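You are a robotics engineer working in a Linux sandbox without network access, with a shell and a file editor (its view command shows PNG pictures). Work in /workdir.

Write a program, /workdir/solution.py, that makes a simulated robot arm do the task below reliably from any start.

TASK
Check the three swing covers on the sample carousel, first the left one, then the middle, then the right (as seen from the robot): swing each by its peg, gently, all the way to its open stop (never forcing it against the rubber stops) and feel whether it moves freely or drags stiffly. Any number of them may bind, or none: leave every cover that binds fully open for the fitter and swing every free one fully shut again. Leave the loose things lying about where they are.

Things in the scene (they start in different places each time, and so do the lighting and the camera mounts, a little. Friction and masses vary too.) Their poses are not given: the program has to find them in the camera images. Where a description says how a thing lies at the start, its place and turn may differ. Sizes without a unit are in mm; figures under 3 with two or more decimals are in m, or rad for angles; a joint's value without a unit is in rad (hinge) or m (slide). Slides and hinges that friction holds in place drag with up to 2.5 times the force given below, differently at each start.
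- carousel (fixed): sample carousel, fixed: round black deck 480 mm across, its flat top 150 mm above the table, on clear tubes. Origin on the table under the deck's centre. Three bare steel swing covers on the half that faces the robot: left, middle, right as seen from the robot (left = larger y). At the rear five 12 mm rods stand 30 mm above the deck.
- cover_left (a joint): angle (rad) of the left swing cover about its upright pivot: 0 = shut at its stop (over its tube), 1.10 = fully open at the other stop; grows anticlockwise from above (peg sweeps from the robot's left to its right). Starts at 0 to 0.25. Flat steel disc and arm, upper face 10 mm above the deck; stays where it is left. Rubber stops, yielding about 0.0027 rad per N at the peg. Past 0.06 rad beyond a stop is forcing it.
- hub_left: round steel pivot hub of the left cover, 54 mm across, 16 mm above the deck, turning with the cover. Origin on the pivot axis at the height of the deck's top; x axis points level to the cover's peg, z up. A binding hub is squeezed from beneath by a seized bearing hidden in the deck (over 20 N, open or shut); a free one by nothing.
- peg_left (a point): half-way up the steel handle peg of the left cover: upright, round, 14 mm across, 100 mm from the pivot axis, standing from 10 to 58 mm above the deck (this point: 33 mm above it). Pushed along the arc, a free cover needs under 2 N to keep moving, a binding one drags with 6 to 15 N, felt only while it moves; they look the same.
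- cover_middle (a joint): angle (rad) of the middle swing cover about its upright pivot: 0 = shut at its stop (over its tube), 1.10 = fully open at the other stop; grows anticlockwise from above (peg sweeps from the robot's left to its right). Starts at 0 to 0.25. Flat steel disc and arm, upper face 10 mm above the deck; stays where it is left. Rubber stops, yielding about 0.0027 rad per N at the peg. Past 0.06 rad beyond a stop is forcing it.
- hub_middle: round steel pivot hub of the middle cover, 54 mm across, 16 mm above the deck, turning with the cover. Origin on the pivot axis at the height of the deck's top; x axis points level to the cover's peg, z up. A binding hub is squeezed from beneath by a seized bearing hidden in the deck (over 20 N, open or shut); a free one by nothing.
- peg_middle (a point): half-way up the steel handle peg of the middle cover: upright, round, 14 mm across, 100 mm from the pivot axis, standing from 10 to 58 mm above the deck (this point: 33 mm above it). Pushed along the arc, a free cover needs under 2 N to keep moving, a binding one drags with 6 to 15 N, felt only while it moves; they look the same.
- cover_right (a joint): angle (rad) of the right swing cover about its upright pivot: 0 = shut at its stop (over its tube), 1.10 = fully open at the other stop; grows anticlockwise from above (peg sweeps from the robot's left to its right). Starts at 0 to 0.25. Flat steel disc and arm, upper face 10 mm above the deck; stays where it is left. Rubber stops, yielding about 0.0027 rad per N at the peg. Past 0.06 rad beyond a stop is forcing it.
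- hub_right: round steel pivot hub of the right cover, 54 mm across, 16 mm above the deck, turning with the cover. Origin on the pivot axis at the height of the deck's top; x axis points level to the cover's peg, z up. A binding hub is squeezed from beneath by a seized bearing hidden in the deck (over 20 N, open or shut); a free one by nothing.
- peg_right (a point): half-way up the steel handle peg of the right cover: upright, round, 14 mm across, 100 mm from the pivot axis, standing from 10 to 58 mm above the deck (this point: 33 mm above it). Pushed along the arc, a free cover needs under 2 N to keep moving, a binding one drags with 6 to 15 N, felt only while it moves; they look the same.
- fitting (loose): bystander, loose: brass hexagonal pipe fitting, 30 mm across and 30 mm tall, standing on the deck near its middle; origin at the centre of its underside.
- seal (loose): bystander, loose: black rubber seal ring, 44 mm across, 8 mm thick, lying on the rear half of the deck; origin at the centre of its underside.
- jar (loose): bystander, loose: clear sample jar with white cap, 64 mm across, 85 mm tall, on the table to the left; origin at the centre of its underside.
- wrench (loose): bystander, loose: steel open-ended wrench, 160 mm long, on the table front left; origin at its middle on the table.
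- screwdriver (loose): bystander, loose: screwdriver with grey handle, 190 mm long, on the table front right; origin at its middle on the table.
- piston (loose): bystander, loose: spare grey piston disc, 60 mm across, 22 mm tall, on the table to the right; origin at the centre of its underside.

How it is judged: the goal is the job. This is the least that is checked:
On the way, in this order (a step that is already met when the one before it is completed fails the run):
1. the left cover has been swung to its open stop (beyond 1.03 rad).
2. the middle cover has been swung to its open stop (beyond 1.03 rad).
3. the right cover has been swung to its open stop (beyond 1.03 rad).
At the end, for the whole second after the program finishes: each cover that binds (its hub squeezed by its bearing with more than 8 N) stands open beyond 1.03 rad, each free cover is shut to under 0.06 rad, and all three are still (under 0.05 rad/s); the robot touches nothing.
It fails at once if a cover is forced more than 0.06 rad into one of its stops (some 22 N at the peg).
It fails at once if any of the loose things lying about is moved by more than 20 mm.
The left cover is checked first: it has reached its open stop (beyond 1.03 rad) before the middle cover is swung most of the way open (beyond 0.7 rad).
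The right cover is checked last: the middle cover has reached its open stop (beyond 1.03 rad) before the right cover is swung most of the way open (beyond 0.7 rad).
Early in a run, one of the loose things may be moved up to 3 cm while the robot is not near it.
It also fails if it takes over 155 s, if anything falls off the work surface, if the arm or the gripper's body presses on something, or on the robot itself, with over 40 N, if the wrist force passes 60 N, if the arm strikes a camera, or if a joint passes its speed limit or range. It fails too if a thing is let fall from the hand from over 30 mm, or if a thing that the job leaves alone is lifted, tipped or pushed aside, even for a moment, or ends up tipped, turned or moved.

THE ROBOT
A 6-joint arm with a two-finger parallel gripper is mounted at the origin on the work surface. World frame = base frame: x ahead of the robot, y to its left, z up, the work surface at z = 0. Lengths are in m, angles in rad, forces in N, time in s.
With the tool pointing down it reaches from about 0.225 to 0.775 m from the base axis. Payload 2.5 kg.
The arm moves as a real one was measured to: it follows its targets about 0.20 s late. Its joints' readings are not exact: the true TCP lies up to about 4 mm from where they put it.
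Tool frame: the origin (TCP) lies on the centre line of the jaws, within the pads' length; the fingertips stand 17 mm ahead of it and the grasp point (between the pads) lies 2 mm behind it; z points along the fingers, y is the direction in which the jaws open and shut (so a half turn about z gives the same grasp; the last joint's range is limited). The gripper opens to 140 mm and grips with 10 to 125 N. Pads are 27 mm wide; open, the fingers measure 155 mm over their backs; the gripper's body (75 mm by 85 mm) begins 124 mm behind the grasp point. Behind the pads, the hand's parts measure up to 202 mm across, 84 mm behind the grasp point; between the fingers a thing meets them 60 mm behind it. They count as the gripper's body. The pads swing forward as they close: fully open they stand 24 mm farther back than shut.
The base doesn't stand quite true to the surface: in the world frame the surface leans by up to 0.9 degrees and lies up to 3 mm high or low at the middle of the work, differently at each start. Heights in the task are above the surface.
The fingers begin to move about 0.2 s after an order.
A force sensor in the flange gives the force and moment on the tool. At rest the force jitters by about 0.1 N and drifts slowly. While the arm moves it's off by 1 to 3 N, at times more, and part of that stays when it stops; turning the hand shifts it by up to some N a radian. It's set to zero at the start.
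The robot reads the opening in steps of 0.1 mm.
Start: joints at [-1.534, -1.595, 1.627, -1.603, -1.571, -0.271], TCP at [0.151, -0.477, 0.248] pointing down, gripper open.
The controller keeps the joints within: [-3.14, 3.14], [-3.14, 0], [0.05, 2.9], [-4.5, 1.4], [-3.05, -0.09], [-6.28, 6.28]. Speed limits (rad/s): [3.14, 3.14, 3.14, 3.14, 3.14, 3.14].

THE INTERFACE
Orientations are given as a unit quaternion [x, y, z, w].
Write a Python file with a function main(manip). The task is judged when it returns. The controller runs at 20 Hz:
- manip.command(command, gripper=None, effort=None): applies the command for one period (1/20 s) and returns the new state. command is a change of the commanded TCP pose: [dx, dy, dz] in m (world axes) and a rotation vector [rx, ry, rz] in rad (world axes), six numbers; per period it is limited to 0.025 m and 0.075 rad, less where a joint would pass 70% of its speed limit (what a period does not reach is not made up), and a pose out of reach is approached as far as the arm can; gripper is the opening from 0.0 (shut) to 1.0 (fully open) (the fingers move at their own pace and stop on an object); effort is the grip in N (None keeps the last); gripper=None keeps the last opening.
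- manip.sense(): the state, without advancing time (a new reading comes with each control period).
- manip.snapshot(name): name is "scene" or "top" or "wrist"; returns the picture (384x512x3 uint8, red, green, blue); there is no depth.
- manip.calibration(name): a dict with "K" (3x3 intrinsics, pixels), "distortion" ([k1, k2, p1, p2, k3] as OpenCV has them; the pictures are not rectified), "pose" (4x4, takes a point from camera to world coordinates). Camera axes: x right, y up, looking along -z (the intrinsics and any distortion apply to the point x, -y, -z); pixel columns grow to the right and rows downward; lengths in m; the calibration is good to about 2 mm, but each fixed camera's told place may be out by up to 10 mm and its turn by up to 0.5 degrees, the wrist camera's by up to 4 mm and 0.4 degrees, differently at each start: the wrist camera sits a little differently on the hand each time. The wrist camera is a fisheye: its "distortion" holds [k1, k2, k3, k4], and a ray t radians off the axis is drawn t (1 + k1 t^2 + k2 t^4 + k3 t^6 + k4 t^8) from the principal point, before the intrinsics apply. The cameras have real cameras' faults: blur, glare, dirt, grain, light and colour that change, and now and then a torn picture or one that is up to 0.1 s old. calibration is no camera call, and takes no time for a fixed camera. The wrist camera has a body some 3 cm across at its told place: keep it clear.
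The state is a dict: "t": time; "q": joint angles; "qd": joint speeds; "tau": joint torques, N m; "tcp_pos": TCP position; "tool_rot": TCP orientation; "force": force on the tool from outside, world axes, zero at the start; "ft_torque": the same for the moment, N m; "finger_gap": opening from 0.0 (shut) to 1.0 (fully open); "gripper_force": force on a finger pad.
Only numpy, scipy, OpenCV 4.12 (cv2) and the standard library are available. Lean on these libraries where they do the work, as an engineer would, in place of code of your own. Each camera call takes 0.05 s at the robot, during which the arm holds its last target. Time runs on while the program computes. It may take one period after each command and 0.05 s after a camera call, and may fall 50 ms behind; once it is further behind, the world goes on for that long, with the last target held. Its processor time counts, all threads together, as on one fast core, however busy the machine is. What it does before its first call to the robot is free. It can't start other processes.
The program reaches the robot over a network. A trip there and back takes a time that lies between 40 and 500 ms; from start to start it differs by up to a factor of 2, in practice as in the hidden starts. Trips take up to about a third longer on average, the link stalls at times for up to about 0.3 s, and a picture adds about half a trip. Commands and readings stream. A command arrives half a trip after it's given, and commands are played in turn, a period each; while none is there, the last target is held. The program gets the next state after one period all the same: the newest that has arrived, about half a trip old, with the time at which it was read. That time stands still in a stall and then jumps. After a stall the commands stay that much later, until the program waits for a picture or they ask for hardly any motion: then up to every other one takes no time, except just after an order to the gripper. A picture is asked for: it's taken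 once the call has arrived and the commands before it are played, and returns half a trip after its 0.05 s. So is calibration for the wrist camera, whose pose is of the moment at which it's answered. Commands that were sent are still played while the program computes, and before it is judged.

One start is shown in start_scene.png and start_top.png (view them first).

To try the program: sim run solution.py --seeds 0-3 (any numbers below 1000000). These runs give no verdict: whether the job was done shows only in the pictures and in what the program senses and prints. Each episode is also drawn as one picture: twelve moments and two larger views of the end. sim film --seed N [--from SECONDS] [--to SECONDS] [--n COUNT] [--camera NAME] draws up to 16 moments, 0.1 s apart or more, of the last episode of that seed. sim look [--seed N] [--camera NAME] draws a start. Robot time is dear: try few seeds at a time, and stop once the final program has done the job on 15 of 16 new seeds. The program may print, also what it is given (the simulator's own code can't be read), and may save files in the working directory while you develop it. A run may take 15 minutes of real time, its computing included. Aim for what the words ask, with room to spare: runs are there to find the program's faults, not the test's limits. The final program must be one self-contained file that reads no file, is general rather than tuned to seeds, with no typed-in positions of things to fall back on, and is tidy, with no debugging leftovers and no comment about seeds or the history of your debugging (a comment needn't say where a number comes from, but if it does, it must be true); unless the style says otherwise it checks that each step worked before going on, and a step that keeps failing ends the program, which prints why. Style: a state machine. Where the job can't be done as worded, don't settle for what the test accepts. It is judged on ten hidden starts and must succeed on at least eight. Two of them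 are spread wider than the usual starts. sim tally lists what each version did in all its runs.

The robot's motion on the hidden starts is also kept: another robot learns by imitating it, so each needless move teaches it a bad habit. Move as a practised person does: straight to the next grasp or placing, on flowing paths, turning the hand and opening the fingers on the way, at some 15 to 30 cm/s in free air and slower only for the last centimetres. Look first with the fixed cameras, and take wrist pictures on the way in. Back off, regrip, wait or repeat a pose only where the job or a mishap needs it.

View /workdir/start_scene.png

View /workdir/start_top.png

```bash
cd /workdir; ls -la; sim --help; sim run --help; sim look --help; sim film --help; nproc; python3 -V
```

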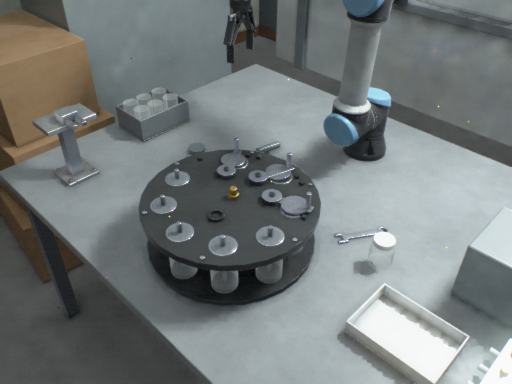

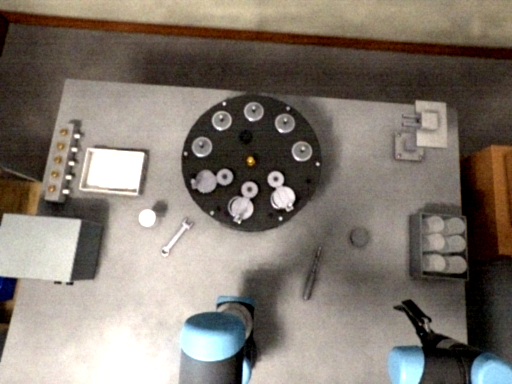

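```text
total 540
drwxr-xr-x  3 agent agent   4096 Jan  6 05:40 .
drwxr-xr-x 23 root  root    4096 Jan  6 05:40 ..
drwxr-xr-x  2 agent agent   4096 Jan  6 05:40 pics
-rw-r--r--  1 agent agent 248006 Jan  1  1970 start_scene.png
-rw-r--r--  1 agent agent 288678 Jan  1  1970 start_top.png
usage: sim [-h] {run,look,film,tally} ...

positional arguments:
  {run,look,film,tally}

options:
  -h, --help            show this help message and exit
usage: sim run [-h] [--seeds SEEDS] [--film] program

positional arguments:
  program

options:
  -h, --help     show this help message and exit
  --seeds SEEDS
  --film
usage: sim look [-h] [--seed SEED] [--camera CAMERA]

options:
  -h, --help       show this help message and exit
  --seed SEED
  --camera CAMERA
usage: sim film [-h] [--seed SEED] [--from START] [--to STOP] [--n N]
                [--camera CAMERA]

options:
  -h, --help       show this help message and exit
  --seed SEED
  --from START
  --to STOP
  --n N
  --camera CAMERA
4
Python 3.13.15
```

```bash
cd /workdir; mkdir -p dev; cat > dev/p0.py <<'E'
import numpy as np, cv2, pickle, time
def main(m):
    np.set_printoptions(precision=4,suppress=True)
    print(m.sense())
    d={}
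    for n in ('scene','top','wrist'):
        c=m.calibration(n); print(n,c, m.sense()['t'])
        d[n]=(c,[m.snapshot(n) for i in range(3)])
        print(m.sense()['t'])
    d['s']=m.sense()
    pickle.dump(d,open('/workdir/dev/d0_%d.pkl'%int(abs(d['top'][0]['pose'][0,3])*1e5),'wb'))
E
sim run dev/p0.py --seeds 0; ls dev pics
python3 -c "
import cv2,numpy as np
a=cv2.imread('start_scene.png')[120:310,130:330];b=cv2.imread('start_top.png')[80:270,150:350]
cv2.imwrite('dev/z.png',cv2.resize(np.hstack([a,b]),None,fx=4,fy=4,interpolation=cv2.INTER_CUBIC))"
```

View /workdir/dev/z.png

```text
seed 0: ran (10.14 s)
  peaks (forces smoothed over 0.04 s; joint_speed as a share of its limit): {'wrist_N': 0.02, 'joint_speed': 0.0}
  printed:
    {'t': 0.0, 'q': array([-1.5343, -1.5945,  1.6272, -1.6035, -1.5708, -0.2713]), 'qd': array([ 0.0009, -0.0007, -0.0015, -0.0014, -0.0023,  0.0001]), 'tau': array([ -0.1126, -22.0167, -23.737 ,  -2.6868,   0.0051,   0.0093]), 'tcp_pos': array([ 0.1515, -0.4765,  0.2482]), 'tool_rot': array([ 0.8071, -0.5904, -0.    ,  0.    ]), 'force': array([0., 0., 0.]), 'ft_torque': array([-0.0001, -0.001 ,  0.0006]), 'gripper_force': 0.0, 'finger_gap': 1.0004285714285712}
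    scene {'K': array([[487.0613,   0.    , 249.8147],
           [  0.    , 486.6453, 186.8493],
           [  0.    ,   0.    ,   1.    ]]), 'distortion': array([0., 0., 0., 0., 0.]), 'pose': array([[-0.7176, -0.4307,  0.5474,  1.2953],
           [ 0.6963, -0.4633,  0.5483,  0.7354],
           [ 0.0174,  0.7745,  0.6323,  1.0157],
           [ 0.    ,  0.    ,  0.    ,  1.    ]])} 0.0
    2.4
    top {'K': array([[340.704,   0.   , 255.5  ],
           [  0.   , 340.704, 191.5  ],
           [  0.   ,   0.   ,   1.   ]]), 'distortion': array([-0.05,  0.06,  0.  ,  0.  ,  0.  ]), 'pose': array([[-0.0101,  0.9814, -0.1916,  0.3251],
           [-0.9999, -0.0113, -0.0049, -0.0628],
           [-0.0069,  0.1915,  0.9815,  1.2519],
           [ 0.    ,  0.    ,  0.    ,  1.    ]])} 2.4
    5.0083
    wrist {'K': array([[204.3429,   0.    , 255.5   ],
           [  0.    , 205.0286, 191.5   ],
           [  0.    ,   0.    ,   1.    ]]), 'distortion': array([-0.0314, -0.0143,  0.    ,  0.    ]), 'pose': array([[-0.9528,  0.2974,  0.0609,  0.1737],
           [-0.3035, -0.9339, -0.1888, -0.5372],
           [ 0.0007, -0.1984,  0.9801,  0.4556],
           [ 0.    ,  0.    ,  0.    ,  1.    ]])} 5.65
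    8.5917
1 run
dev:
d0_32507.pkl
p0.py

pics:
```

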